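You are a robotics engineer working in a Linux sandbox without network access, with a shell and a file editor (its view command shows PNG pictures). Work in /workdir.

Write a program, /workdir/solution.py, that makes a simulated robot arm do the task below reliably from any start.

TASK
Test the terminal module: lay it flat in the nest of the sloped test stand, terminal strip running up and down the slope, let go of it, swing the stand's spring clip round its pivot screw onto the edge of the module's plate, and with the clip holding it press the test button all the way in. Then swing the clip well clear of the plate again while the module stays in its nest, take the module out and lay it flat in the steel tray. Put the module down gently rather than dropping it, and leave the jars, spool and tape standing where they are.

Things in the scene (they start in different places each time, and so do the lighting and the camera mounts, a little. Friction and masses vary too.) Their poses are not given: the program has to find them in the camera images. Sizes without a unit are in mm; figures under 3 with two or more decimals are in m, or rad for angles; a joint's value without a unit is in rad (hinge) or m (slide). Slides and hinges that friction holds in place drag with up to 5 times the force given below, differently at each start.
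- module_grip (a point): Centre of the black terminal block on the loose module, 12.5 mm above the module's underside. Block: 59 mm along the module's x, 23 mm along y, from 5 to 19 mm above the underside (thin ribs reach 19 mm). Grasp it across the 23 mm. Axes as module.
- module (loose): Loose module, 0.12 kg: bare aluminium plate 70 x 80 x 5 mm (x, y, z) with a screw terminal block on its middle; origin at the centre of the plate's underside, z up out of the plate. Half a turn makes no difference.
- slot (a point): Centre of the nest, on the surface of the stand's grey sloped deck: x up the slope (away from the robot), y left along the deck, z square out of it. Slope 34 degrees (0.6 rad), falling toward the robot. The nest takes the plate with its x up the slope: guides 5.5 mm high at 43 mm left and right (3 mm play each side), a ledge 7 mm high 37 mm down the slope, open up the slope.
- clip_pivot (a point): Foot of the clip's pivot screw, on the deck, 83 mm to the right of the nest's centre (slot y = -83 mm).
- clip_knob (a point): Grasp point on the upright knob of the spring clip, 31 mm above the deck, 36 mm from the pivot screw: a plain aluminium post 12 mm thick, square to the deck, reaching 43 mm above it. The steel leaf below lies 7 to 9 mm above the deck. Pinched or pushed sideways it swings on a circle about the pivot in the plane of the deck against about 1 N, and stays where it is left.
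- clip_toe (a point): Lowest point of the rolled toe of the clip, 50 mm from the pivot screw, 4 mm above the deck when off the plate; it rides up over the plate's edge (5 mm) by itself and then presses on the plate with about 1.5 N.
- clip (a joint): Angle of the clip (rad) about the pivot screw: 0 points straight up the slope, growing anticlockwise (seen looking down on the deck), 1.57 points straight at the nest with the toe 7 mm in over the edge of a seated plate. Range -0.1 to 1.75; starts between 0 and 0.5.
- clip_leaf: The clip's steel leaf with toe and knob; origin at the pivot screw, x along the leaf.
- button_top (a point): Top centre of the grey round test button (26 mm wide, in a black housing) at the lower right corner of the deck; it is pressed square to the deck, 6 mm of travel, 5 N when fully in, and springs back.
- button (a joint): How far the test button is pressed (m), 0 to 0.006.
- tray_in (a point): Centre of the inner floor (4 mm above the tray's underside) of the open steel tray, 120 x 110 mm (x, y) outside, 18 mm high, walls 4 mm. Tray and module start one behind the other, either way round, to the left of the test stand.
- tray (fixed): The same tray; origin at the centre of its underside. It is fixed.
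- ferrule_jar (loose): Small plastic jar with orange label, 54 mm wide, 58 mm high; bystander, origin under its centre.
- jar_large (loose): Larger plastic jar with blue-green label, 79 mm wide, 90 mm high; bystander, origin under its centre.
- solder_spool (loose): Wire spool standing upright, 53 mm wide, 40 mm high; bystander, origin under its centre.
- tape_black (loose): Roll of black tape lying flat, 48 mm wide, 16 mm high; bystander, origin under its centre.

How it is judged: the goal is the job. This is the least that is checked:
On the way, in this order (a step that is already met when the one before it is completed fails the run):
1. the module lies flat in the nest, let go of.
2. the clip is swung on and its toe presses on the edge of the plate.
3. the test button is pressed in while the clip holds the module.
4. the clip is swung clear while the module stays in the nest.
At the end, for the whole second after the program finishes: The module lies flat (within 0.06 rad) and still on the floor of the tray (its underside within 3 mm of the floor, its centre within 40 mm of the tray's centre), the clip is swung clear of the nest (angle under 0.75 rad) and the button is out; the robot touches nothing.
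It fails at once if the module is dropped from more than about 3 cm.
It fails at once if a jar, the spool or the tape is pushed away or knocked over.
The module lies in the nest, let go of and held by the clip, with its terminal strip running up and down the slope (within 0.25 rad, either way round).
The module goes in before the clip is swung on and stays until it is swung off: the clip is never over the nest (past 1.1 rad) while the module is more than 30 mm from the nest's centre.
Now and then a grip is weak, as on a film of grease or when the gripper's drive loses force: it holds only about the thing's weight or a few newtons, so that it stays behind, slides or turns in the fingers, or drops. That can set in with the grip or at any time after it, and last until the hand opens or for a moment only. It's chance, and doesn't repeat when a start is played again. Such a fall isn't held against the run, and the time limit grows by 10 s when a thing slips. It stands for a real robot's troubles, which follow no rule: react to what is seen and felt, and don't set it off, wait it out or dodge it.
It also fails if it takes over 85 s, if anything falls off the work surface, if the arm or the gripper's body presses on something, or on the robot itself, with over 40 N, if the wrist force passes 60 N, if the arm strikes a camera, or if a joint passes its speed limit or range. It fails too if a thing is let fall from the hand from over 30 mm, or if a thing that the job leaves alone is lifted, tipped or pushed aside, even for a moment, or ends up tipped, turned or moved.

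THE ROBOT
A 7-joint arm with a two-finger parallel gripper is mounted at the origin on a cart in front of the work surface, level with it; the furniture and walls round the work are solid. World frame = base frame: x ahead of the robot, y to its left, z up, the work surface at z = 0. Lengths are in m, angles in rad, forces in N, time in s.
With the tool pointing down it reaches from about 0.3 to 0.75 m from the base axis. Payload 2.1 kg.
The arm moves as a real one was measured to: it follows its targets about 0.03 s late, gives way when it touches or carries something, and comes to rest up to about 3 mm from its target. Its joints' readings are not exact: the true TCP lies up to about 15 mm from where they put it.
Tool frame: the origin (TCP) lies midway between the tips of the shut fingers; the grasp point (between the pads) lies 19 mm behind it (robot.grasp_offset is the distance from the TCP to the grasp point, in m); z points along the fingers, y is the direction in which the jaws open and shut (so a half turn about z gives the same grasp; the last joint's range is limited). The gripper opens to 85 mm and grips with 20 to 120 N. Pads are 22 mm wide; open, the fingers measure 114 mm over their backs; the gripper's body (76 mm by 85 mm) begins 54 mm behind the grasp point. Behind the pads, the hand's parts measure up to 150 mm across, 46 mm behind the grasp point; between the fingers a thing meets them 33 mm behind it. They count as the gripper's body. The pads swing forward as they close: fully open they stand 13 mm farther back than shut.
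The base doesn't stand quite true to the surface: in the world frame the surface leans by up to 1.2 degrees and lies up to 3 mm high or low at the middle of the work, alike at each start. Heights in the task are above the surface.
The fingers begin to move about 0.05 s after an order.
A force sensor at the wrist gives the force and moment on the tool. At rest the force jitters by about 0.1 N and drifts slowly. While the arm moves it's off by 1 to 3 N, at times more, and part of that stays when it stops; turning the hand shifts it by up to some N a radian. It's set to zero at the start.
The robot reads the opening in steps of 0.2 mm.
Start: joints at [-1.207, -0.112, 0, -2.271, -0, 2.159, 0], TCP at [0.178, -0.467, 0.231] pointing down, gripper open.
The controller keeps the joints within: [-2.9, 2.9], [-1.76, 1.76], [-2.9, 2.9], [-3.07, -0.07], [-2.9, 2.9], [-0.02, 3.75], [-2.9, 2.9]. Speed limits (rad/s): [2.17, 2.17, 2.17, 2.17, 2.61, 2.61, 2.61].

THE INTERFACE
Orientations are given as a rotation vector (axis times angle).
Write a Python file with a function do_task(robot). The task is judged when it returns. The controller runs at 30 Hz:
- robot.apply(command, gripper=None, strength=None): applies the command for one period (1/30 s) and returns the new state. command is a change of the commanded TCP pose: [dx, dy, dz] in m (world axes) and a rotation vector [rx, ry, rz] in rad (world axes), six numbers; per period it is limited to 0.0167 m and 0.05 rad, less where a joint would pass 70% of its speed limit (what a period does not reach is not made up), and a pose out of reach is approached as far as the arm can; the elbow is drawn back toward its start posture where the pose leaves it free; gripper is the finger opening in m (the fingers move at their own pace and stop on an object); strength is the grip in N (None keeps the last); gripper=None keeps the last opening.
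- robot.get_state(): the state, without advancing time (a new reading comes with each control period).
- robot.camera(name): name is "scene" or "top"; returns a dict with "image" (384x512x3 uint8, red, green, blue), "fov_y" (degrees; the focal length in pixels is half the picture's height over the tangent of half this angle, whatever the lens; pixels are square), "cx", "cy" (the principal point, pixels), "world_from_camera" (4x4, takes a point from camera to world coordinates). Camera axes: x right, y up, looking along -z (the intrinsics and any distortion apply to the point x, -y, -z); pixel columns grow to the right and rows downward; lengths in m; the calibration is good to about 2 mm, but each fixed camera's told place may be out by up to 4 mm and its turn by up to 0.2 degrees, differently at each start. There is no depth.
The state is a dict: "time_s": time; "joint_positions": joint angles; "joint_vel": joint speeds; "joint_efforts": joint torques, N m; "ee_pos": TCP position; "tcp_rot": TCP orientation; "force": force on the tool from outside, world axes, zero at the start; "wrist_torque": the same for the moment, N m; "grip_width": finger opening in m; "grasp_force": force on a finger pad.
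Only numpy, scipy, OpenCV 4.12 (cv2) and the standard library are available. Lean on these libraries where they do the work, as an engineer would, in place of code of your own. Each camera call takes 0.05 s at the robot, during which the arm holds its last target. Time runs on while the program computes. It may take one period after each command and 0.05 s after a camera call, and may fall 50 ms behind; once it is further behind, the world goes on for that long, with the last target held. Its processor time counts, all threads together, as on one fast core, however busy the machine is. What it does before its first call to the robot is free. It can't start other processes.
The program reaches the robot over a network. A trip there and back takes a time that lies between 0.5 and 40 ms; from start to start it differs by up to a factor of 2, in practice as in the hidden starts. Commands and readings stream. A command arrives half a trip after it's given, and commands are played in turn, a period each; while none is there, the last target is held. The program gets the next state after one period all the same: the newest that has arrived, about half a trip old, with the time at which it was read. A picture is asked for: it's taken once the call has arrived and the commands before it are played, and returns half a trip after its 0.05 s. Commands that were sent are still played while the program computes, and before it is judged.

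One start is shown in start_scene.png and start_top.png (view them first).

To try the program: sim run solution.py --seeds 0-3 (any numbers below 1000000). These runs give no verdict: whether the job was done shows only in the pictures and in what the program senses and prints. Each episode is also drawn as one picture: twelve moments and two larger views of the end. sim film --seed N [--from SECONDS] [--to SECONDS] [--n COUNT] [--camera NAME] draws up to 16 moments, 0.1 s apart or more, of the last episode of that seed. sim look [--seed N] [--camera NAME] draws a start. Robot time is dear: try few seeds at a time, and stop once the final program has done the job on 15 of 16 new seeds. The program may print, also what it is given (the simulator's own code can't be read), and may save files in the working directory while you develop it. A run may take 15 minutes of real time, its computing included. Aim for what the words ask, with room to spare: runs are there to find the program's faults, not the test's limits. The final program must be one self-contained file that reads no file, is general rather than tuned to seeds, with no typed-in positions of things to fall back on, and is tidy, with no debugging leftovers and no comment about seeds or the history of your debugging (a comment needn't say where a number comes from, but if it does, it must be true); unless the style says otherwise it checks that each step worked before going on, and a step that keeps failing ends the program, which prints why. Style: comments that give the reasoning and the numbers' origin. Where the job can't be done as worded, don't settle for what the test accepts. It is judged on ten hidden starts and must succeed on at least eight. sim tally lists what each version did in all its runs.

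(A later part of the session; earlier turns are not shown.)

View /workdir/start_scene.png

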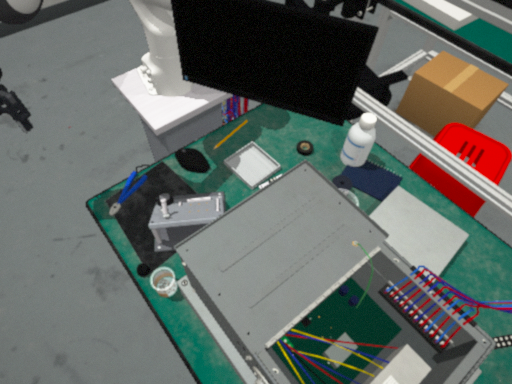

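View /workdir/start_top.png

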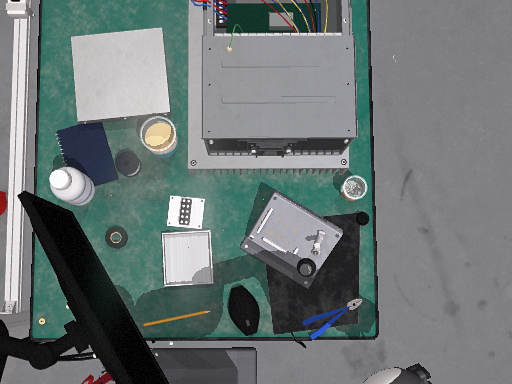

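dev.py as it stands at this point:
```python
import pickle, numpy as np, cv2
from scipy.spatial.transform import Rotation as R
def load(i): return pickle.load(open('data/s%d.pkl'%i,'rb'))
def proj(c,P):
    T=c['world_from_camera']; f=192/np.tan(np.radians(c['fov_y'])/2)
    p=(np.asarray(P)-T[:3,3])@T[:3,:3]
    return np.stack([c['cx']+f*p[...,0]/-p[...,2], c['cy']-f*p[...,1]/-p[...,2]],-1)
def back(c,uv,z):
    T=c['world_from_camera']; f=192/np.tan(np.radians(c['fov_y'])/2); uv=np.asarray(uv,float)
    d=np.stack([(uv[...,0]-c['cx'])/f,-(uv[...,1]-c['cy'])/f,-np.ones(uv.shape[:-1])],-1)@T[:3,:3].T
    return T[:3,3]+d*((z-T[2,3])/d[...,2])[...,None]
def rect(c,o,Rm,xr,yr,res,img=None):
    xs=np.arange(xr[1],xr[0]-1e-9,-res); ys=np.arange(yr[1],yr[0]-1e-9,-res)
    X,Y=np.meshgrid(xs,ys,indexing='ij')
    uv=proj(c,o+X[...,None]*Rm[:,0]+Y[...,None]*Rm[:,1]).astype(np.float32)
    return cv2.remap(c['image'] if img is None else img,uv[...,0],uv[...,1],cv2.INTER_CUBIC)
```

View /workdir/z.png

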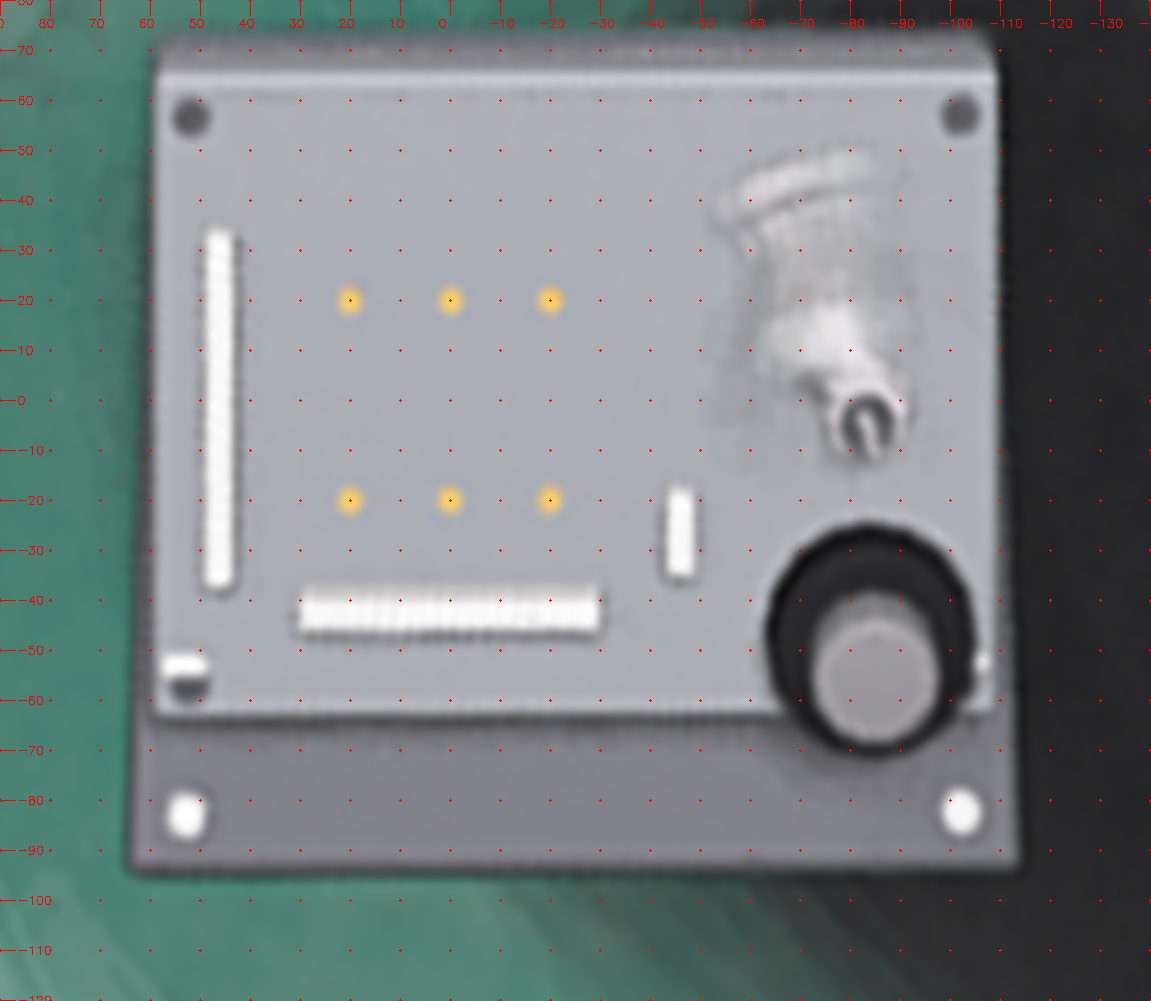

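```bash
cd /workdir; cat > geo3.py <<'E'
from dev import *
acc={'m':[],'t':[]}
for i in range(16):
    d=load(i); c=d['top'][0]; im=np.mean([x['image'] for x in d['top']],0).astype(np.uint8)
    res=0.0005
    r=rect(c,np.array([0,0,0.005]),np.eye(3),(0.3,0.66),(-0.1,0.13),res,im)
    m=(r.min(2)>170).astype(np.uint8); m=cv2.morphologyEx(m,cv2.MORPH_CLOSE,np.ones((5,5)))
    for k in cv2.findContours(m,cv2.RETR_EXTERNAL,cv2.CHAIN_APPROX_NONE)[0]:
        (u,v),(w,h),a=cv2.minAreaRect(k)
        if min(w,h)*res<0.06: continue
        a=(a+45)%90-45
        o=np.array([0.66-v*res,0.13-u*res,0.005]); key='m' if max(w,h)*res<0.09 else 't'
        print(i,key,o.round(4),round(w*res,4),round(h*res,4),round(-np.radians(a),3))
        acc[key].append(rect(c,o,R.from_euler('z',-np.radians(a)).as_matrix(),(-0.07,0.07),(-0.07,0.07),0.0002,im))
A=np.hstack([np.mean(acc[k],0) for k in 'mt']).astype(np.uint8)[...,::-1].copy()
for x in range(0,1400,50):
  for y in range(0,700,50): cv2.circle(A,(x,y),1,(0,0,255),-1)
cv2.imwrite('z.png',A)
E
python3 geo3.py
```

View /workdir/z.png

```text
0 t [0.4439 0.0113 0.005 ] 0.1114 0.1213 -0.122
0 m [0.5591 0.0114 0.005 ] 0.0709 0.0807 0.157
1 t [ 0.4258 -0.0144  0.005 ] 0.1208 0.1109 0.012
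1 m [ 0.5532 -0.0387  0.005 ] 0.08 0.0704 -0.065
2 t [0.439  0.0014 0.005 ] 0.1114 0.1217 -0.083
2 m [ 0.5542 -0.0041  0.005 ] 0.0808 0.0708 -0.311
3 t [ 0.4223 -0.022   0.005 ] 0.1209 0.1106 0.005
3 m [ 0.5597 -0.0416  0.005 ] 0.0803 0.0707 -0.239
4 t [ 0.4316 -0.0207  0.005 ] 0.1107 0.1209 -0.011
4 m [ 0.558  -0.0118  0.005 ] 0.0805 0.0708 -0.228
5 m [ 0.4206 -0.0221  0.005 ] 0.0805 0.0704 -0.318
5 t [0.5469 0.0156 0.005 ] 0.1114 0.1218 -0.067
6 m [ 0.4455 -0.0088  0.005 ] 0.0807 0.0705 -0.114
6 t [ 0.5613 -0.0382  0.005 ] 0.1221 0.1114 0.086
7 t [0.4294 0.0086 0.005 ] 0.111 0.1211 -0.054
7 m [ 0.5625 -0.0163  0.005 ] 0.0705 0.0802 0.225
8 m [ 0.4406 -0.0223  0.005 ] 0.0812 0.0713 -0.09
8 t [ 0.5477 -0.0162  0.005 ] 0.112 0.1224 -0.053
9 m [0.4434 0.0114 0.005 ] 0.0708 0.0804 0.292
9 t [ 0.5529 -0.0165  0.005 ] 0.1117 0.1218 -0.105
10 t [ 0.4338 -0.0343  0.005 ] 0.1109 0.1217 -0.046
10 m [0.554  0.0143 0.005 ] 0.071 0.0806 0.24
11 m [0.418  0.0097 0.005 ] 0.0801 0.0702 -0.261
11 t [ 0.56   -0.0075  0.005 ] 0.121 0.111 -0.0
12 t [ 0.4297 -0.0278  0.005 ] 0.1213 0.1112 0.006
12 m [0.5634 0.0086 0.005 ] 0.0814 0.0709 -0.273
13 t [0.4244 0.0133 0.005 ] 0.1216 0.1123 0.076
13 m [0.5656 0.0145 0.005 ] 0.0809 0.0713 -0.35
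14 m [ 0.4337 -0.008   0.005 ] 0.0706 0.0807 0.152
14 t [ 0.5537 -0.0051  0.005 ] 0.1117 0.1218 -0.101
15 m [ 0.433  -0.0338  0.005 ] 0.0815 0.0712 -0.108
15 t [0.5546 0.0173 0.005 ] 0.1231 0.1126 0.082
```

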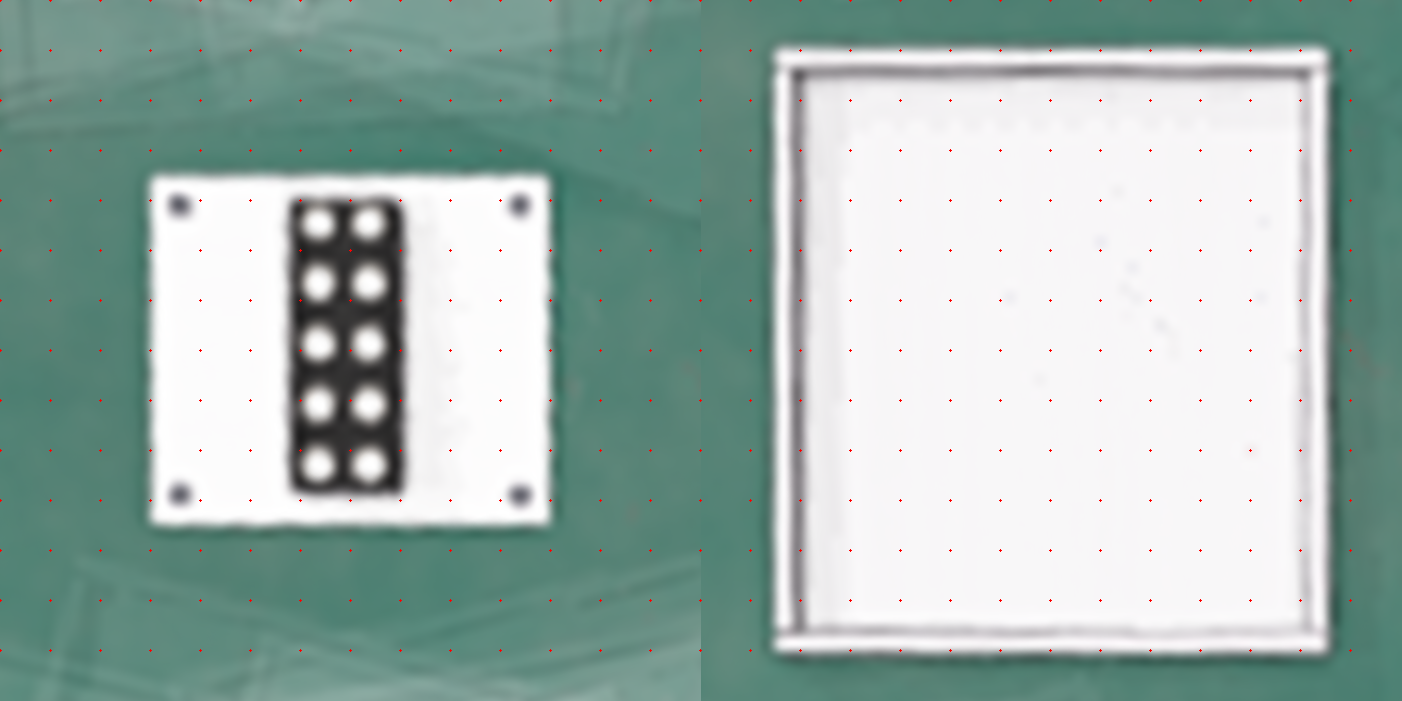

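```bash
cd /workdir; cat > ex1.py <<'E'
import numpy as np, cv2, pickle
from scipy import ndimage as ni
from scipy.spatial.transform import Rotation as R
from scipy.optimize import least_squares
exec(open('/workdir/dev.py').read())
exec(open('/workdir/geo.py').read().split('D=[load')[0].replace('from dev import *',''))
DOWN=R.from_euler('x',np.pi)
class Arm:
    def __init__(s,r):
        s.r=r; s.s=r.get_state(); s.p=s.s['ee_pos'].copy(); s.R=R.from_rotvec(s.s['tcp_rot']); s.log=[]; s.pics=[]; s.tag=''
    def step(s,p=None,Rr=None,**k):
        p=s.p if p is None else p; Rr=s.R if Rr is None else Rr
        s.s=s.r.apply(np.r_[p-s.p,(Rr*s.R.inv()).as_rotvec()],**k); s.p=np.array(p); s.R=Rr
        s.log.append(dict(s.s,cmd=s.p.copy(),cmdR=s.R.as_rotvec(),tag=s.tag))
    def wait(s,n,**k):
        for i in range(n): s.step(**k)
    def move(s,p,Rr=None,v=0.2,w=0.7,**k):
        Rr=s.R if Rr is None else Rr; p0=s.p.copy(); R0=s.R; rv=(Rr*R0.inv()).as_rotvec()
        n=int(30*max(0.4,1.57*np.linalg.norm(p-p0)/v,1.57*np.linalg.norm(rv)/w))
        for i in range(1,n+1):
            t=(1-np.cos(np.pi*i/n))/2; s.step(p0+t*(p-p0),R.from_rotvec(t*rv)*R0,**k)
    def snap(s,name):
        s.wait(8); s.pics.append((name,s.r.camera('top'),s.r.camera('scene'),dict(s.s)))
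        print(name,round(s.s['time_s'],2),'cmd-meas',((s.p-s.s['ee_pos'])*1e3).round(1),(s.R*R.from_rotvec(s.s['tcp_rot']).inv()).as_rotvec().round(4),'F',s.s['force'].round(1),'q',s.s['joint_positions'].round(2),s.s['grip_width'])
    def touch(s,d,dist,F=6,v=0.015):
        s.wait(5); f0=s.s['force'].copy()
        for i in range(int(dist/v*30)):
            s.step(s.p+d*v/30)
            if -(s.s['force']-f0)@d>F: s.wait(6); print('touch',s.s['ee_pos'].round(4),(s.s['force']-f0).round(1)); return True
        return False
def do_task(robot):
    a=Arm(robot); c=robot.camera('top'); H=0.0645
    a.snap('start')
    uv=pins(c,c['image'].astype(float)); W=back(c,uv,H); o=W.mean(0)
    L=(W-o)@Rs(-0.7); idx=np.argsort(L[:,0]); idx=np.r_[idx[:3][np.argsort(L[idx[:3],1])],idx[3:][np.argsort(L[idx[3:],1])]]; uv=uv[idx]
    M=np.array([[x*.02,y*.02,0] for x in(-1,1) for y in(-1,0,1)])
    p=least_squares(lambda p:(proj(c,np.r_[p[:2],H]+M@Rs(p[2]).T)-uv).ravel(),[o[0],o[1],-0.7]).x
    o=np.r_[p[:2],H]; S=Rs(p[2]); Rt=R.from_matrix(S)*DOWN
    res=0.0005
    r=rect(c,np.array([0,0,0.005]),np.eye(3),(0.3,0.66),(-0.1,0.13),res)
    m=(r.min(2)>170).astype(np.uint8); m=cv2.morphologyEx(m,cv2.MORPH_CLOSE,np.ones((5,5)))
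    for k in cv2.findContours(m,cv2.RETR_EXTERNAL,cv2.CHAIN_APPROX_NONE)[0]:
        (u,v),(w,h),an=cv2.minAreaRect(k)
        if 0.06<max(w,h)*res<0.09 and min(w,h)*res>0.06: mo=np.array([0.66-v*res,0.13-u*res,0.0]); my=-np.radians((an+45)%90-45)
    Rm=R.from_euler('z',my)*DOWN; Z=np.array([0,0,1.]); n=S[:,2]
    print('stand',p,'module',mo,my)
    try:
        a.move(o+S@[0,0,0.11],Rt,gripper=0.0); a.snap('shut110')
        a.move(o+S@[0,0,0.03]); a.snap('shut30')
        a.tag='deck'; a.touch(-n,0.06,10); a.tag=''; a.snap('shut_touch'); print('in deck',((a.s['ee_pos']-o)@S).round(4))
        a.move(a.p+0.03*n); a.wait(15,gripper=0.04); a.snap('open40')
        a.move(o+S@[0,0,0.11])
        a.move(mo+Z*0.14,R.from_euler('y',-0.6)*DOWN,gripper=0); 
        a.move(mo+Z*0.06); a.snap('tilt_over_module')
        a.move(mo+Z*0.06,Rm,gripper=0.065); a.snap('over_module')
        a.move(mo+Z*0.025)
        a.tag='plate'; a.touch(-Z,0.06,6); a.tag=''; a.snap('plate_touch')
        a.move(a.p+Z*0.012); a.tag='close'; a.wait(25,gripper=0,strength=60); a.tag=''; a.snap('grasped')
        a.move(a.p+Z*0.13); a.snap('lifted')
        a.move(o+S@[0,0,0.10],Rt); a.snap('m100')
        a.move(o+S@[0.01,0,0.04],Rt); a.snap('m40')
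        a.tag='mdeck'; a.touch(-n,0.06,6); a.tag=''; a.snap('m_touch'); print('in deck',((a.s['ee_pos']-o)@S).round(4))
    finally:
        pickle.dump(dict(log=a.log,pics=a.pics,o=o,S=S,mo=mo,my=my),open('/workdir/data/ex1_%d.pkl'%int(c['world_from_camera'][0,3]*1e7),'wb'))
E
time sim run ex1.py --seeds 0,5 || time sim run ex1.py --seeds 0-1
```

```text
seed 0: stopped at 3.20 s: the arm or the gripper's body pressed on something with over 40 N (arm upper on monitor_c3) (3.2 s, 0.12 s of it while the program computed)
  peaks (forces smoothed over 0.04 s; joint_speed as a share of its limit): {'wrist_N': 2.37, 'joint_speed': 0.45}
  printed:
    start 0.33 cmd-meas [ 0.  0. -0.] [0. 0. 0.] F [-0.   0.  -0.1] q [-1.21 -0.11 -0.   -2.27 -0.    2.16 -0.  ] 0.08535999999999999
    stand [ 0.51056944 -0.23363    -0.85436606] module [0.55908325 0.01144252 0.        ] 0.15731012927183602
seed 5: stopped at 3.53 s: the arm or the gripper's body pressed on something with over 40 N (arm upper on monitor_c3) (3.53 s, 0.11 s of it while the program computed)
  peaks (forces smoothed over 0.04 s; joint_speed as a share of its limit): {'wrist_N': 2.27, 'joint_speed': 0.41}
  printed:
    start 0.34 cmd-meas [0. 0. 0.] [ 0. -0.  0.] F [-0.  0.  0.] q [-1.21 -0.11  0.   -2.27 -0.    2.16 -0.  ] 0.08535999999999999
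    stand [ 0.51473484 -0.20256408 -0.7693426 ] module [ 0.42055704 -0.02206755  0.        ] -0.3180875611249007
seed 0 drawn, picture: /workdir/pics/film_18_0.png
seed 5 drawn, picture: /workdir/pics/film_18_5.png
2 run

real	0m22.438s
user	0m0.061s
sys	0m0.019s
```

View /workdir/pics/film_18_0.png

```bash
cd /workdir; python3 - <<'E'
import pickle,glob,numpy as np
for f in glob.glob('data/ex1_*'):
    d=pickle.load(open(f,'rb'))
    for l in d['log'][::8]+d['log'][-3:]: print(round(l['time_s'],2),l['joint_positions'].round(2),l['ee_pos'].round(3),l['cmd'].round(3),l['joint_efforts'].round(0))
E
```

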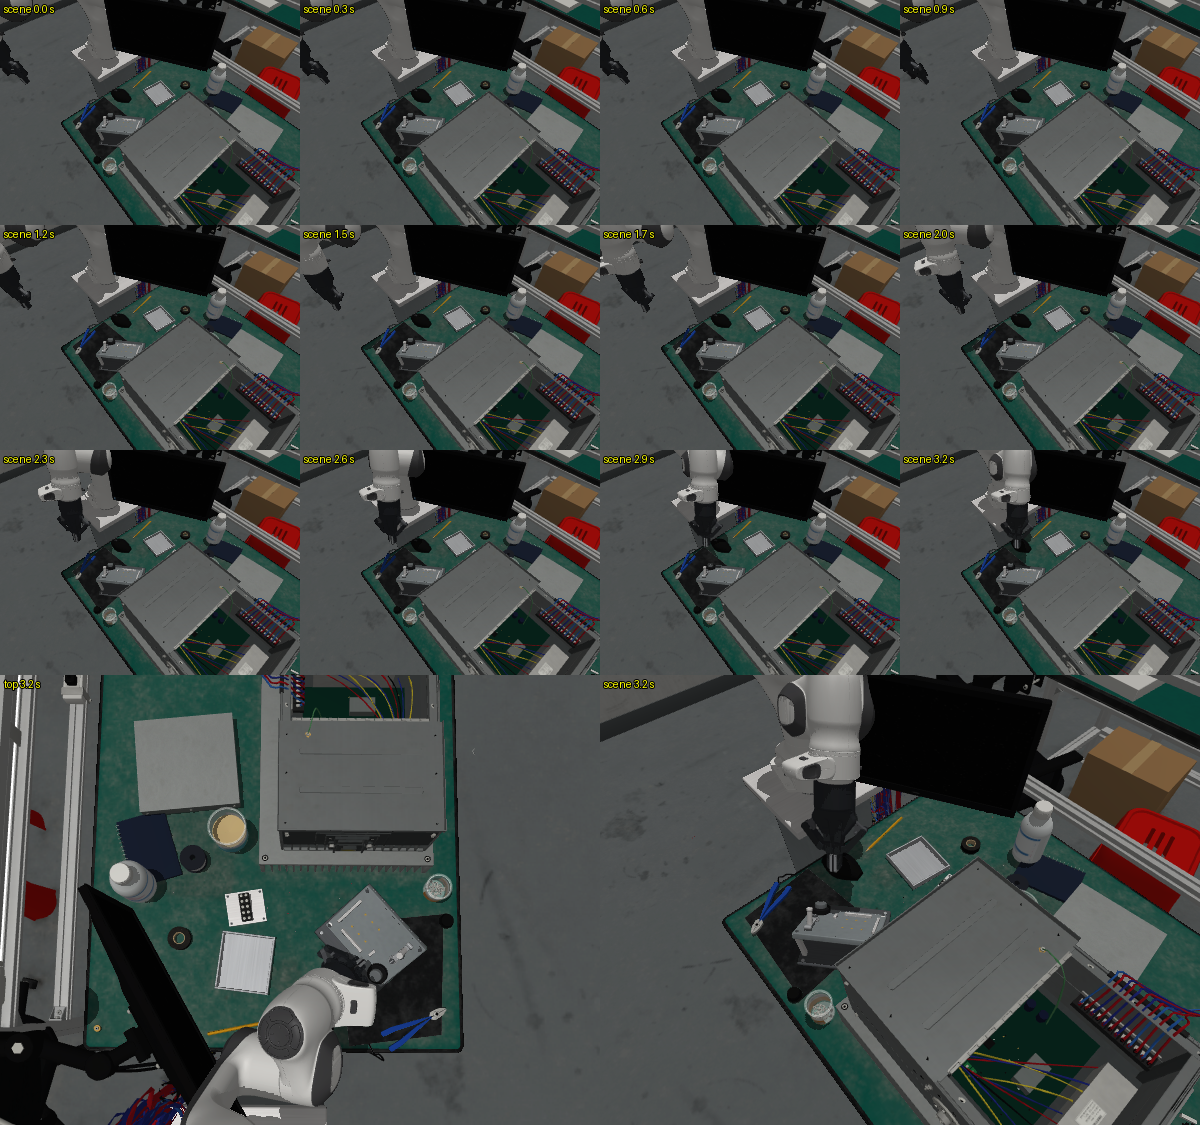

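```text
0.11 [-1.21 -0.11  0.   -2.27 -0.    2.16  0.  ] [ 0.178 -0.467  0.231] [ 0.178 -0.467  0.231] [ -0. -27.  -0.  23.   1.   3.   0.]
0.67 [-1.21 -0.11 -0.   -2.27 -0.    2.16 -0.  ] [ 0.178 -0.467  0.231] [ 0.178 -0.467  0.231] [ -0. -27.  -0.  23.   1.   3.   0.]
0.93 [-1.2  -0.11  0.   -2.28 -0.    2.17  0.  ] [ 0.18  -0.465  0.23 ] [ 0.183 -0.461  0.229] [  1. -28.   0.  22.   1.   3.   0.]
1.2 [-1.19 -0.15  0.02 -2.33  0.01  2.21  0.01] [ 0.193 -0.452  0.227] [ 0.198 -0.446  0.225] [  0. -26.  -0.  22.   1.   3.   0.]
1.47 [-1.16 -0.2   0.04 -2.42  0.02  2.28  0.02] [ 0.213 -0.431  0.222] [ 0.22  -0.422  0.22 ] [  0. -24.  -0.  22.   1.   3.   0.]
1.73 [-1.11 -0.27  0.08 -2.52  0.04  2.37  0.05] [ 0.241 -0.402  0.215] [ 0.248 -0.393  0.212] [  0. -22.  -1.  22.   1.   3.   0.]
2.0 [-1.05 -0.33  0.12 -2.62  0.06  2.49  0.08] [ 0.273 -0.368  0.207] [ 0.281 -0.358  0.204] [  0. -19.  -1.  22.   1.   3.   0.]
2.27 [-0.98 -0.37  0.18 -2.72  0.08  2.62  0.15] [ 0.308 -0.331  0.198] [ 0.317 -0.32   0.195] [ -0. -17.  -2.  21.   1.   3.   0.]
2.53 [-0.91 -0.39  0.25 -2.79  0.08  2.75  0.23] [ 0.345 -0.292  0.188] [ 0.353 -0.282  0.185] [ -0. -15.  -3.  21.   0.   3.   0.]
2.8 [-0.89 -0.38  0.37 -2.84  0.03  2.88  0.36] [ 0.379 -0.254  0.18 ] [ 0.388 -0.246  0.177] [ -1. -13.  -3.  20.   0.   3.   0.]
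3.07 [-0.95 -0.35  0.53 -2.86 -0.06  3.    0.52] [ 0.411 -0.221  0.172] [ 0.418 -0.214  0.169] [ -1. -12.  -4.  19.   1.   3.   0.]
3.33 [-1.09 -0.34  0.76 -2.85 -0.18  3.08  0.68] [ 0.436 -0.194  0.165] [ 0.443 -0.188  0.162] [-1. -9. -5. 19.  1.  3.  0.]
3.43 [-1.16 -0.34  0.85 -2.84 -0.21  3.1   0.73] [ 0.445 -0.187  0.164] [ 0.45 -0.18  0.16] [ 1. -8. -4. 16.  1.  3.  0.]
3.47 [-1.18 -0.34  0.87 -2.84 -0.22  3.11  0.75] [ 0.448 -0.186  0.164] [ 0.452 -0.178  0.16 ] [ 2. -7. -3. 15.  1.  3.  0.]
3.5 [-1.2  -0.34  0.9  -2.83 -0.23  3.11  0.76] [ 0.451 -0.185  0.164] [ 0.454 -0.176  0.159] [ 3. -7. -2. 14.  1.  3.  0.]
0.1 [-1.21 -0.11 -0.   -2.27 -0.    2.16  0.  ] [ 0.178 -0.467  0.231] [ 0.178 -0.467  0.231] [ -0. -27.  -0.  23.   1.   3.   0.]
0.65 [-1.21 -0.11 -0.   -2.27 -0.    2.16 -0.  ] [ 0.178 -0.467  0.231] [ 0.178 -0.467  0.231] [ -0. -27.  -0.  23.   1.   3.   0.]
0.92 [-1.2  -0.12  0.   -2.28 -0.    2.17  0.  ] [ 0.181 -0.465  0.229] [ 0.184 -0.461  0.229] [  1. -28.   0.  22.   1.   3.   0.]
1.18 [-1.18 -0.15  0.02 -2.34  0.01  2.22  0.02] [ 0.196 -0.451  0.226] [ 0.2   -0.446  0.225] [  0. -26.  -0.  22.   1.   3.   0.]
1.45 [-1.15 -0.21  0.05 -2.43  0.02  2.3   0.04] [ 0.219 -0.429  0.22 ] [ 0.224 -0.422  0.219] [  0. -24.  -0.  22.   1.   3.   0.]
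1.72 [-1.1  -0.27  0.09 -2.53  0.04  2.4   0.08] [ 0.249 -0.4    0.213] [ 0.255 -0.393  0.211] [  0. -22.  -1.  22.   1.   3.   0.]
1.98 [-1.04 -0.32  0.14 -2.63  0.05  2.53  0.14] [ 0.284 -0.367  0.204] [ 0.291 -0.359  0.202] [  0. -19.  -2.  22.   1.   3.   0.]
2.25 [-0.98 -0.35  0.21 -2.72  0.05  2.67  0.22] [ 0.322 -0.33   0.194] [ 0.329 -0.322  0.192] [ -0. -17.  -2.  21.   0.   3.   0.]
2.52 [-0.94 -0.35  0.31 -2.78  0.01  2.81  0.35] [ 0.359 -0.293  0.185] [ 0.366 -0.286  0.182] [ -0. -14.  -3.  20.   0.   3.   0.]
2.78 [-0.97 -0.33  0.45 -2.81 -0.1   2.93  0.53] [ 0.395 -0.257  0.176] [ 0.401 -0.253  0.173] [ -1. -14.  -4.  19.   1.   3.   0.]
3.05 [-1.11 -0.31  0.68 -2.82 -0.25  3.03  0.73] [ 0.424 -0.228  0.168] [ 0.43  -0.225  0.165] [ -1. -11.  -5.  19.   1.   3.   0.]
3.12 [-1.16 -0.31  0.74 -2.81 -0.28  3.05  0.78] [ 0.431 -0.222  0.166] [ 0.437 -0.219  0.164] [ -1. -10.  -5.  19.   1.   3.   0.]
3.15 [-1.18 -0.31  0.77 -2.81 -0.3   3.05  0.81] [ 0.434 -0.219  0.165] [ 0.44  -0.216  0.163] [ -1. -10.  -5.  19.   1.   3.   0.]
3.18 [-1.21 -0.31  0.81 -2.81 -0.32  3.06  0.83] [ 0.437 -0.217  0.164] [ 0.442 -0.213  0.162] [-1. -9. -6. 19.  1.  3.  0.]
```

```bash
cd /workdir; cat > kin.py <<'E'
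import numpy as np
from scipy.spatial.transform import Rotation as R
DH=[(0,.333,0),(0,0,-np.pi/2),(0,.316,np.pi/2),(.0825,0,np.pi/2),(-.0825,.384,-np.pi/2),(0,0,np.pi/2),(.088,0,np.pi/2)]
TOOL=0.107+0.1628
Q0=np.array([-1.207,-0.112,0,-2.271,0,2.159,0])
def frames(q):
    T=np.eye(4);out=[]
    for (a,d,al),t in zip(DH,q):
        ca,sa,c,s=np.cos(al),np.sin(al),np.cos(t),np.sin(t)
        T=T@np.array([[c,-s,0,a],[s*ca,c*ca,-sa,-d*sa],[s*sa,c*sa,ca,d*ca],[0,0,0,1]]);out.append(T)
    return out
def fk(q):
    F=frames(q);T=F[-1];p=T[:3,3]+TOOL*T[:3,2]
    J=np.array([np.r_[np.cross(f[:3,2],p-f[:3,3]),f[:3,2]] for f in F]).T
    return p,T[:3,:3],J
E
python3 - <<'E'
from kin import *
import pickle,glob
for f in glob.glob('data/ex1_*'):
    d=pickle.load(open(f,'rb'));L=d['log']
    for l in L[::30]:
        p,Rm,J=fk(l['joint_positions']); print(((l['ee_pos']-p)@Rm).round(4),(R.from_matrix(Rm).inv()*R.from_rotvec(l['tcp_rot'])).as_rotvec().round(4))
    for k in range(10,len(L)-4,6):
        q=L[k]['joint_positions'];p,Rm,J=fk(q);n=np.linalg.svd(J)[2][-1];n*=np.sign(n[0])
        dq=(L[k+1]['joint_positions']-L[k-1]['joint_positions'])/2
        print(k,round(n@dq,4),round(n@(Q0-q),3),round(n@dq/(n@(Q0-q)),3),n.round(2))
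from dev import *
d=load(0)
cv2.imwrite('z.png',np.hstack([cv2.resize((255*(d[k][0]['image'][sl][...,::-1]/255)**0.5).astype(np.uint8),None,fx=4,fy=4) for k,sl in(('top',np.s_[184:384,0:200]),('scene',np.s_[0:200,120:400]))]))
E
```

View /workdir/z.png

```text
[ 0.     -0.      0.0106] [ 0.  0. -0.]
[-0.     -0.      0.0106] [ 0. -0. -0.]
[-0.     -0.      0.0106] [ 0. -0.  0.]
[ 0.     -0.      0.0106] [ 0. -0.  0.]
10 -0.0 0.0 -10.193 [ 0.71  0.   -0.7   0.   -0.09 -0.    0.07]
16 0.0001 0.001 0.148 [ 0.71  0.   -0.69  0.   -0.1  -0.    0.07]
22 0.0002 -0.001 -0.4 [ 0.71  0.   -0.69 -0.   -0.12  0.    0.09]
28 0.0005 -0.002 -0.212 [ 0.7   0.   -0.69 -0.   -0.15  0.    0.12]
34 0.0009 -0.006 -0.141 [ 0.69  0.01 -0.68 -0.   -0.2   0.    0.15]
40 0.0014 -0.012 -0.121 [ 0.67  0.01 -0.67 -0.   -0.26  0.01  0.19]
46 0.002 -0.019 -0.103 [ 0.64  0.02 -0.65 -0.   -0.32  0.01  0.24]
52 0.0027 -0.029 -0.093 [ 0.6   0.03 -0.64 -0.01 -0.39  0.02  0.28]
58 0.0031 -0.039 -0.08 [ 0.56  0.04 -0.61 -0.01 -0.46  0.02  0.33]
64 0.0026 -0.046 -0.056 [ 0.5   0.05 -0.58 -0.01 -0.52  0.02  0.37]
70 0.0028 -0.054 -0.052 [ 0.43  0.05 -0.55 -0.   -0.58  0.01  0.41]
76 0.0038 -0.073 -0.052 [ 0.36  0.06 -0.5   0.   -0.64 -0.    0.45]
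82 0.0047 -0.118 -0.04 [ 0.28  0.07 -0.44  0.01 -0.69 -0.01  0.5 ]
88 0.0042 -0.2 -0.021 [ 0.18  0.07 -0.36  0.02 -0.74 -0.02  0.54]
[ 0.     -0.      0.0106] [ 0. -0. -0.]
[-0.     -0.      0.0106] [ 0.  0. -0.]
[-0.     -0.      0.0106] [ 0. -0. -0.]
10 -0.0 0.0 -2.114 [ 0.71  0.   -0.7   0.   -0.09 -0.    0.07]
16 0.0002 0.001 0.278 [ 0.71  0.   -0.69  0.   -0.1  -0.    0.07]
22 0.0003 -0.001 -0.3 [ 0.71  0.   -0.69 -0.   -0.12  0.    0.09]
28 0.0006 -0.003 -0.191 [ 0.7   0.   -0.69 -0.   -0.16  0.    0.12]
34 0.001 -0.008 -0.123 [ 0.69  0.01 -0.68 -0.   -0.21  0.    0.15]
40 0.0016 -0.016 -0.101 [ 0.67  0.01 -0.67 -0.   -0.27  0.01  0.2 ]
46 0.0022 -0.026 -0.085 [ 0.64  0.02 -0.65 -0.   -0.33  0.01  0.24]
52 0.0025 -0.039 -0.066 [ 0.6   0.03 -0.63 -0.   -0.4   0.01  0.28]
58 0.0033 -0.049 -0.067 [ 0.55  0.04 -0.61 -0.   -0.46  0.01  0.33]
64 0.0038 -0.068 -0.055 [ 0.49  0.05 -0.58 -0.   -0.53  0.    0.37]
70 0.0049 -0.1 -0.049 [ 0.43  0.06 -0.54  0.01 -0.59 -0.01  0.42]
76 0.0045 -0.147 -0.031 [ 0.35  0.08 -0.49  0.02 -0.64 -0.03  0.46]
```

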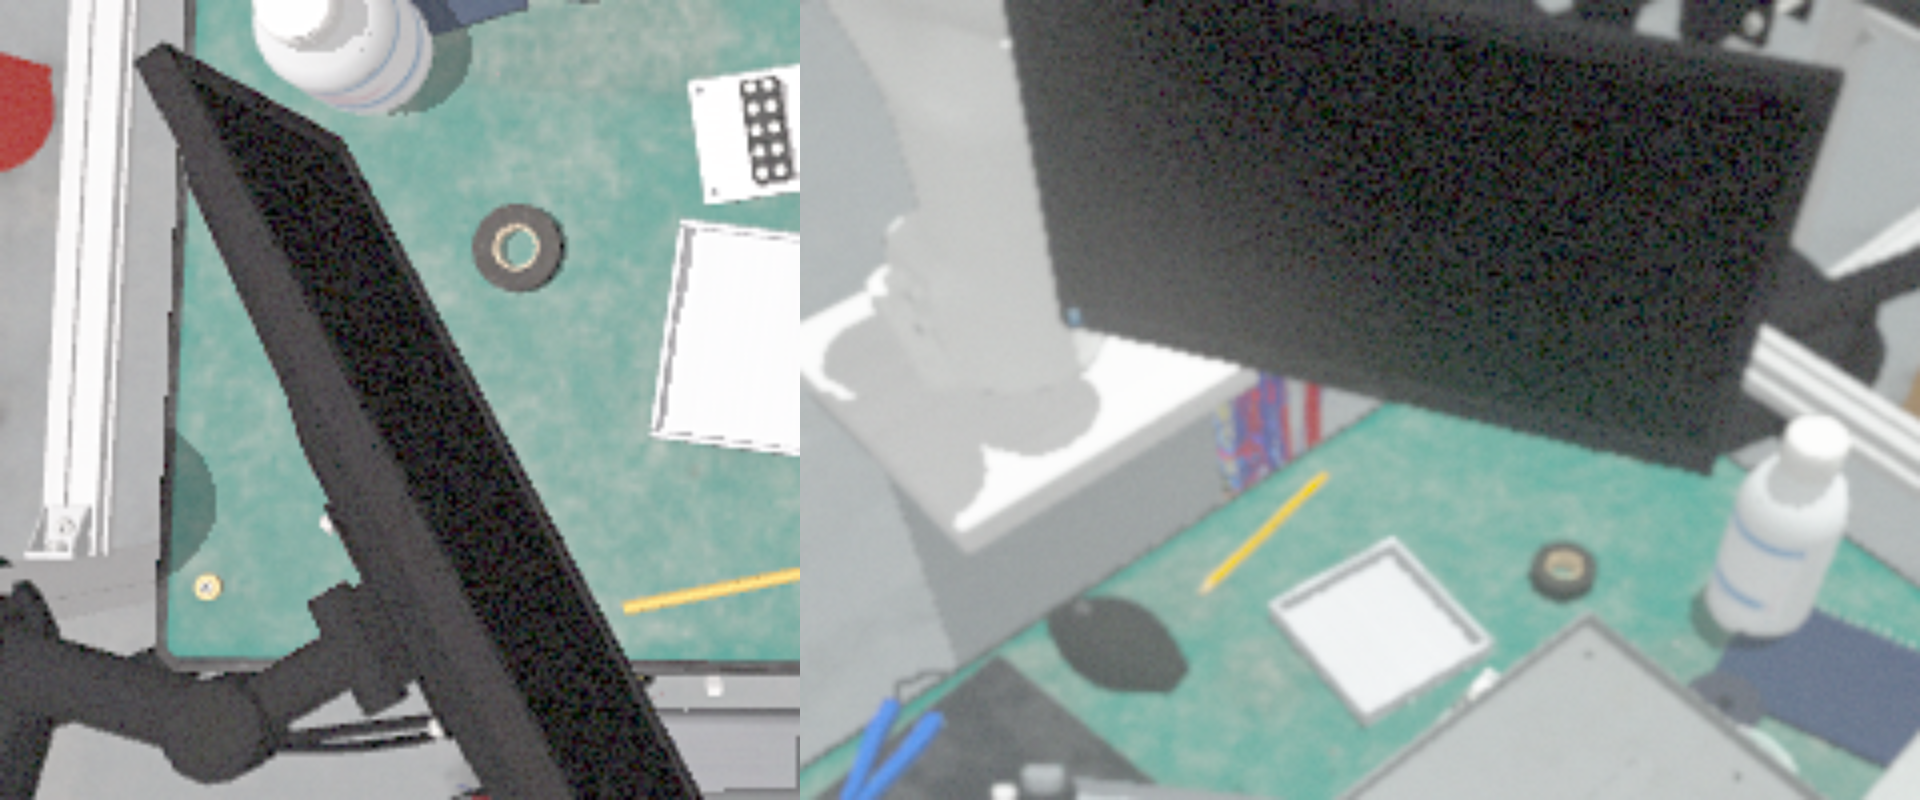

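```bash
cd /workdir; sed -i 's/TOOL=0.107+0.1628/TOOL=0.2804/' kin.py; cat >> kin.py <<'E'
def ik(p,Rm,q,k=0.3,it=200):
    q=q.copy()
    for i in range(it):
        pp,RR,J=fk(q); e=np.r_[p-pp,R.from_matrix(Rm@RR.T).as_rotvec()]
        Ji=np.linalg.pinv(J); dq=Ji@e+k*(np.eye(7)-Ji@J)@(Q0-q)
        q+=dq*min(1,0.1/(np.abs(dq).max()+1e-12))
    return q
E
python3 - <<'E'
from dev import *
from kin import *
from scipy.optimize import least_squares
import glob
d=load(0);t,s=d['top'][0],d['scene'][0]
def tri(a,b):
    r=least_squares(lambda P:np.r_[proj(t,P)-a,proj(s,P)-b],[.4,.2,.2]);return r.x.round(3),r.fun.round(1)
b=tri((86,219.5),(348,118));print(b);print(tri((41.5,195),(380,19)))
print(back(s,(186,81),b[0][2]), back(t,(175,384),b[0][2]))
for f in glob.glob('data/ex1_*'):
    L=pickle.load(open(f,'rb'))['log']
    for l in L[30::15]+L[-1:]:
        q=l['joint_positions']; qq=ik(l['ee_pos'],R.from_rotvec(l['tcp_rot']).as_matrix(),q)
        print(q.round(2),qq.round(2))
    F=frames(q); print('elbow',F[3][:3,3].round(3),'axis',F[3][:3,2].round(2),'mid',F[2][:3,3].round(3), 'j2 axis',F[1][:3,2].round(2))
E
```

```text
(array([0.54 , 0.222, 0.105]), array([-0.4, -0.5, -0.8,  0. ]))
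(array([0.543, 0.222, 0.389]), array([-0., -0., -0.,  0.]))
[ 0.12270999 -0.02068192  0.105     ] [0.20946785 0.03010971 0.105     ]
[-1.17 -0.19  0.03 -2.39  0.02  2.26  0.02] [-1.17 -0.19  0.04 -2.39  0.02  2.26  0.02]
[-1.07 -0.31  0.1  -2.58  0.06  2.44  0.07] [-1.09 -0.31  0.11 -2.58  0.06  2.44  0.06]
[-0.94 -0.38  0.21 -2.76  0.08  2.68  0.19] [-0.97 -0.38  0.24 -2.76  0.1   2.68  0.17]
[-0.9  -0.37  0.42 -2.85  0.    2.93  0.41] [-0.93 -0.37  0.46 -2.85  0.05  2.93  0.38]
[-1.14 -0.34  0.82 -2.85 -0.2   3.1   0.72] [-1.18 -0.35  0.91 -2.85  0.02  3.1   0.56]
[-1.2  -0.34  0.9  -2.83 -0.23  3.11  0.76] [-1.24 -0.36  0.99 -2.84  0.02  3.12  0.57]
elbow [0.04  0.075 0.648] axis [-0.32 -0.91  0.26] mid [-0.037  0.097  0.631] j2 axis [0.93 0.36 0.  ]
[-1.16 -0.19  0.04 -2.4   0.02  2.28  0.03] [-1.16 -0.19  0.04 -2.4   0.02  2.28  0.03]
[-1.07 -0.3   0.12 -2.59  0.05  2.48  0.11] [-1.08 -0.3   0.13 -2.59  0.05  2.48  0.11]
[-0.95 -0.35  0.25 -2.75  0.04  2.74  0.28] [-0.98 -0.35  0.29 -2.75  0.06  2.74  0.26]
[-1.01 -0.32  0.53 -2.82 -0.15  2.97  0.6 ] [-1.07 -0.33  0.61 -2.82 -0.04  2.97  0.52]
[-1.21 -0.31  0.81 -2.81 -0.32  3.06  0.83] [-1.28 -0.34  0.95 -2.82 -0.03  3.07  0.62]
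elbow [0.041 0.06  0.651] axis [-0.4  -0.89  0.22] mid [-0.034  0.09   0.634] j2 axis [0.93 0.36 0.  ]
```

```bash
cd /workdir; cat >> kin.py <<'E'
SPH={0:[(0,-.08,0,.055),(0,-.03,0,.06),(0,0,-.12,.06)],
1:[(0,0,.03,.055),(0,0,.08,.055),(0,-.12,0,.055),(0,-.17,0,.055)],
2:[(0,0,-.06,.05),(0,0,-.1,.06),(.08,.06,0,.052),(.08,.02,0,.052)],
3:[(0,0,.02,.052),(0,0,.06,.052),(-.08,.095,0,.055),(-.08,.06,0,.052)],
4:[(0,.055,0,.05),(0,.08,0,.048),(0,0,-.22,.055),(0,.05,-.18,.045),(0,.08,-.14,.03),(0,.085,-.11,.03),(0,.09,-.08,.03),(0,.095,-.05,.033)],
5:[(0,0,0,.05),(.088,.035,0,.047),(.088,-.01,0,.05)],
6:[(0,0,.07,.046),(.02,.04,.08,.025),(.04,.02,.08,.025),(.04,.06,.085,.022),(.06,.04,.085,.022),(0,0,.13,.045),(0,0,.17,.045)]}
MO=np.array([0.541,0.222]);MD=np.array([0.122-0.541,-0.02-0.222]);ML=np.linalg.norm(MD);MD/=ML;MN=np.array([-MD[1],MD[0]])
def clear(q,links=range(2,7)):
    F=frames(q);best=(9,)
    for k in links:
        for s in SPH[k]:
            c=F[k][:3,:3]@s[:3]+F[k][:3,3]
            l=np.array([(c[:2]-MO)@MD,(c[:2]-MO)@MN,c[2]])
            dd=np.linalg.norm(l-np.clip(l,[0,-0.025,0.105],[ML,0,0.389]))-s[3]
            best=min(best,(round(dd,3),k+1,tuple(c.round(2).tolist())))
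    return best
E
python3 - <<'E'
from dev import *
from kin import *
import glob
print(MN,clear(Q0,range(7)))
for f in glob.glob('data/ex1_*'):
    L=pickle.load(open(f,'rb'))['log']
    for l in L[-12::1]: print(clear(l['joint_positions']),l['joint_efforts'].round(1))
D=R.from_euler('x',np.pi)
for x,y in[(.42,.02),(.42,-.035),(.45,0.02),(.55,.02),(.55,-.04)]:
  for yaw in(-.35,0,.35):
    for z in (0.005,0.06,0.15):
      q=ik(np.array([x,y,z]),(R.from_euler('z',yaw)*D).as_matrix(),Q0)
      print(x,y,z,yaw,q.round(2),clear(q))
E
```

```text
[ 0.50013986 -0.86594464] (np.float64(-0.011), 2, (0.07, 0.03, 0.33))
(np.float64(0.014), 5, (0.26, 0.01, 0.4)) [ -0.9 -11.4  -4.4  18.7   0.7   3.2   0.1]
(np.float64(0.01), 5, (0.26, 0.01, 0.4)) [ -0.9 -11.1  -4.6  18.8   0.8   3.2   0.2]
(np.float64(0.007), 5, (0.26, 0.01, 0.39)) [ -0.9 -10.8  -4.8  18.9   0.9   3.2   0.1]
(np.float64(0.005), 5, (0.25, 0.01, 0.39)) [ -0.9 -10.4  -5.   18.9   0.9   3.2   0.1]
(np.float64(0.002), 5, (0.25, 0.02, 0.39)) [-0.8 -9.9 -5.2 18.9  1.   3.3  0.1]
(np.float64(0.0), 5, (0.25, 0.02, 0.39)) [-0.7 -9.4 -5.3 18.7  1.   3.2  0.1]
(np.float64(-0.001), 5, (0.24, 0.03, 0.41)) [-0.6 -8.9 -5.5 18.5  1.   3.2  0.1]
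(np.float64(-0.004), 5, (0.24, 0.03, 0.41)) [-0.6 -8.5 -5.7 18.3  1.   3.2  0.1]
(np.float64(-0.006), 5, (0.24, 0.03, 0.41)) [-0.5 -8.3 -5.8 18.1  1.   3.2  0.1]
(np.float64(-0.008), 5, (0.24, 0.03, 0.4)) [ 1.  -7.5 -4.  16.   0.8  3.2  0. ]
(np.float64(-0.008), 5, (0.24, 0.03, 0.4)) [ 2.  -7.  -3.2 15.1  0.7  3.1  0.1]
(np.float64(-0.009), 5, (0.24, 0.03, 0.4)) [ 2.9 -6.5 -2.5 14.1  0.6  3.1  0.2]
(np.float64(0.047), 5, (0.26, -0.03, 0.41)) [ -1.2 -13.5  -3.8  19.3   0.6   3.3   0.2]
(np.float64(0.043), 5, (0.26, -0.02, 0.41)) [ -1.  -13.2  -3.8  19.1   0.7   3.2   0.2]
(np.float64(0.04), 5, (0.26, -0.02, 0.41)) [ -0.9 -12.9  -3.9  19.    0.7   3.2   0.2]
(np.float64(0.036), 5, (0.26, -0.02, 0.4)) [ -0.9 -12.6  -4.   18.9   0.8   3.2   0.2]
(np.float64(0.033), 5, (0.26, -0.02, 0.4)) [ -1.  -12.3  -4.2  19.    0.8   3.2   0.2]
(np.float64(0.03), 5, (0.24, -0.01, 0.42)) [ -1.  -11.8  -4.4  19.1   0.9   3.2   0.1]
(np.float64(0.026), 5, (0.24, -0.0, 0.42)) [ -1.  -11.4  -4.7  19.2   0.9   3.2   0.1]
(np.float64(0.023), 5, (0.24, -0.0, 0.42)) [ -1.  -10.9  -4.9  19.2   1.    3.1   0.1]
(np.float64(0.02), 5, (0.24, 0.0, 0.42)) [ -0.9 -10.4  -5.   19.1   1.    3.1   0.2]
(np.float64(0.017), 5, (0.24, 0.0, 0.41)) [-0.8 -9.9 -5.3 18.9  1.1  3.1  0.1]
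(np.float64(0.015), 5, (0.24, 0.0, 0.41)) [-0.7 -9.5 -5.4 18.7  1.1  3.1  0.1]
(np.float64(0.013), 5, (0.24, 0.01, 0.41)) [-0.7 -9.3 -5.6 18.5  1.2  3.1  0.1]
0.42 0.02 0.005 -0.35 [-0.42  0.21  0.41 -2.65 -0.27  2.83  0.6 ] (np.float64(-0.035), 5, (0.32, 0.08, 0.29))
0.42 0.02 0.06 -0.35 [-0.58  0.02  0.62 -2.66 -0.03  2.68  0.42] (np.float64(-0.044), 5, (0.33, 0.09, 0.34))
0.42 0.02 0.15 -0.35 [-0.55 -0.26  0.61 -2.61  0.22  2.39  0.24] (np.float64(-0.007), 5, (0.34, 0.11, 0.43))
0.42 0.02 0.005 0 [-0.48  0.22  0.47 -2.64 -0.32  2.82  0.28] (np.float64(-0.033), 5, (0.29, 0.08, 0.33))
0.42 0.02 0.06 0 [-0.58  0.02  0.63 -2.66 -0.03  2.68  0.07] (np.float64(-0.044), 5, (0.33, 0.09, 0.34))
0.42 0.02 0.15 0 [-0.51 -0.25  0.57 -2.62  0.2   2.39 -0.1 ] (np.float64(-0.007), 5, (0.34, 0.11, 0.43))
0.42 0.02 0.005 0.35 [-0.55  0.23  0.53 -2.64 -0.36  2.82 -0.04] (np.float64(-0.033), 5, (0.29, 0.08, 0.33))
0.42 0.02 0.06 0.35 [-0.59  0.02  0.63 -2.66 -0.03  2.68 -0.28] (np.float64(-0.044), 5, (0.33, 0.09, 0.34))
0.42 0.02 0.15 0.35 [-0.46 -0.25  0.52 -2.62  0.18  2.39 -0.44] (np.float64(-0.007), 5, (0.34, 0.11, 0.43))
0.42 -0.035 0.005 -0.35 [-0.52  0.21  0.39 -2.64 -0.26  2.83  0.45] (np.float64(0.0), 5, (0.31, 0.05, 0.33))
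0.42 -0.035 0.06 -0.35 [-0.64  0.02  0.56 -2.66 -0.03  2.68  0.29] (np.float64(-0.011), 5, (0.32, 0.07, 0.39))
0.42 -0.035 0.15 -0.35 [-0.61 -0.24  0.54 -2.61  0.18  2.39  0.13] (np.float64(0.012), 5, (0.35, 0.06, 0.43))
0.42 -0.035 0.005 0 [-0.59  0.22  0.44 -2.64 -0.3   2.82  0.13] (np.float64(0.002), 5, (0.3, 0.05, 0.33))
0.42 -0.035 0.06 0 [-0.65  0.02  0.56 -2.66 -0.03  2.68 -0.06] (np.float64(-0.011), 5, (0.32, 0.07, 0.39))
0.42 -0.035 0.15 0 [-0.57 -0.24  0.5  -2.61  0.17  2.4  -0.21] (np.float64(0.012), 5, (0.35, 0.06, 0.43))
0.42 -0.035 0.005 0.35 [-0.65  0.22  0.5  -2.64 -0.34  2.82 -0.18] (np.float64(0.004), 5, (0.3, 0.04, 0.33))
0.42 -0.035 0.06 0.35 [-0.66  0.02  0.57 -2.66 -0.03  2.68 -0.41] (np.float64(-0.011), 5, (0.32, 0.07, 0.39))
0.42 -0.035 0.15 0.35 [-0.53 -0.23  0.45 -2.61  0.15  2.4  -0.55] (np.float64(0.012), 5, (0.35, 0.06, 0.43))
0.45 0.02 0.005 -0.35 [-0.39  0.27  0.38 -2.55 -0.28  2.79  0.6 ] (np.float64(-0.024), 5, (0.32, 0.09, 0.33))
0.45 0.02 0.06 -0.35 [-0.54  0.1   0.57 -2.57 -0.12  2.65  0.48] (np.float64(-0.033), 5, (0.33, 0.1, 0.38))
0.45 0.02 0.15 -0.35 [-0.59 -0.16  0.64 -2.52  0.14  2.39  0.29] (np.float64(-0.004), 5, (0.37, 0.1, 0.43))
0.45 0.02 0.005 0 [-0.45  0.28  0.44 -2.55 -0.33  2.78  0.28] (np.float64(-0.021), 5, (0.32, 0.08, 0.33))
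0.45 0.02 0.06 0 [-0.57  0.1   0.6  -2.57 -0.12  2.65  0.13] (np.float64(-0.033), 5, (0.33, 0.1, 0.38))
0.45 0.02 0.15 0 [-0.55 -0.15  0.6  -2.52  0.13  2.39 -0.05] (np.float64(-0.004), 5, (0.37, 0.1, 0.43))
0.45 0.02 0.005 0.35 [-0.52  0.29  0.5  -2.54 -0.38  2.77 -0.03] (np.float64(-0.018), 5, (0.32, 0.08, 0.33))
0.45 0.02 0.06 0.35 [-0.6   0.11  0.63 -2.57 -0.13  2.65 -0.21] (np.float64(-0.033), 5, (0.33, 0.1, 0.38))
0.45 0.02 0.15 0.35 [-0.52 -0.15  0.57 -2.52  0.12  2.39 -0.39] (np.float64(-0.004), 5, (0.37, 0.1, 0.43))
0.55 0.02 0.005 -0.35 [-0.29  0.46  0.31 -2.21 -0.28  2.63  0.58] (np.float64(0.023), 5, (0.42, 0.09, 0.33))
0.55 0.02 0.06 -0.35 [-0.38  0.34  0.41 -2.22 -0.23  2.52  0.55] (np.float64(0.019), 5, (0.42, 0.09, 0.38))
0.55 0.02 0.15 -0.35 [-0.5   0.17  0.55 -2.18 -0.12  2.32  0.47] (np.float64(0.034), 5, (0.45, 0.09, 0.43))
0.55 0.02 0.005 0 [-0.35  0.47  0.37 -2.2  -0.33  2.62  0.27] (np.float64(0.026), 5, (0.42, 0.08, 0.33))
0.55 0.02 0.06 0 [-0.44  0.35  0.46 -2.22 -0.26  2.51  0.22] (np.float64(0.021), 5, (0.41, 0.09, 0.38))
0.55 0.02 0.15 0 [-0.53  0.17  0.58 -2.18 -0.13  2.32  0.13] (np.float64(0.035), 5, (0.45, 0.09, 0.43))
0.55 0.02 0.005 0.35 [-0.42  0.48  0.43 -2.2  -0.39  2.61 -0.04] (np.float64(0.029), 5, (0.41, 0.08, 0.33))
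0.55 0.02 0.06 0.35 [-0.49  0.36  0.52 -2.21 -0.3   2.51 -0.11] (np.float64(0.023), 5, (0.41, 0.08, 0.38))
0.55 0.02 0.15 0.35 [-0.56  0.17  0.61 -2.18 -0.13  2.32 -0.22] (np.float64(0.035), 5, (0.45, 0.09, 0.43))
0.55 -0.04 0.005 -0.35 [-0.39  0.46  0.29 -2.2  -0.27  2.63  0.46] (np.float64(0.066), 5, (0.43, 0.04, 0.33))
0.55 -0.04 0.06 -0.35 [-0.47  0.34  0.39 -2.21 -0.22  2.52  0.43] (np.float64(0.062), 5, (0.43, 0.05, 0.38))
0.55 -0.04 0.15 -0.35 [-0.57  0.17  0.51 -2.18 -0.11  2.32  0.36] (np.float64(0.077), 5, (0.46, 0.04, 0.43))
0.55 -0.04 0.005 0 [-0.45  0.47  0.36 -2.2  -0.32  2.62  0.15] (np.float64(0.069), 5, (0.42, 0.04, 0.33))
0.55 -0.04 0.06 0 [-0.52  0.35  0.44 -2.21 -0.25  2.51  0.1 ] (np.float64(0.064), 5, (0.42, 0.04, 0.38))
0.55 -0.04 0.15 0 [-0.6   0.17  0.54 -2.18 -0.12  2.32  0.01] (np.float64(0.077), 5, (0.46, 0.04, 0.43))
0.55 -0.04 0.005 0.35 [-0.51  0.48  0.41 -2.2  -0.38  2.61 -0.16] (np.float64(0.071), 5, (0.42, 0.03, 0.33))
0.55 -0.04 0.06 0.35 [-0.57  0.36  0.49 -2.21 -0.29  2.51 -0.22] (np.float64(0.065), 5, (0.42, 0.04, 0.38))
0.55 -0.04 0.15 0.35 [-0.63  0.17  0.57 -2.18 -0.13  2.32 -0.33] (np.float64(0.078), 5, (0.46, 0.04, 0.43))
```

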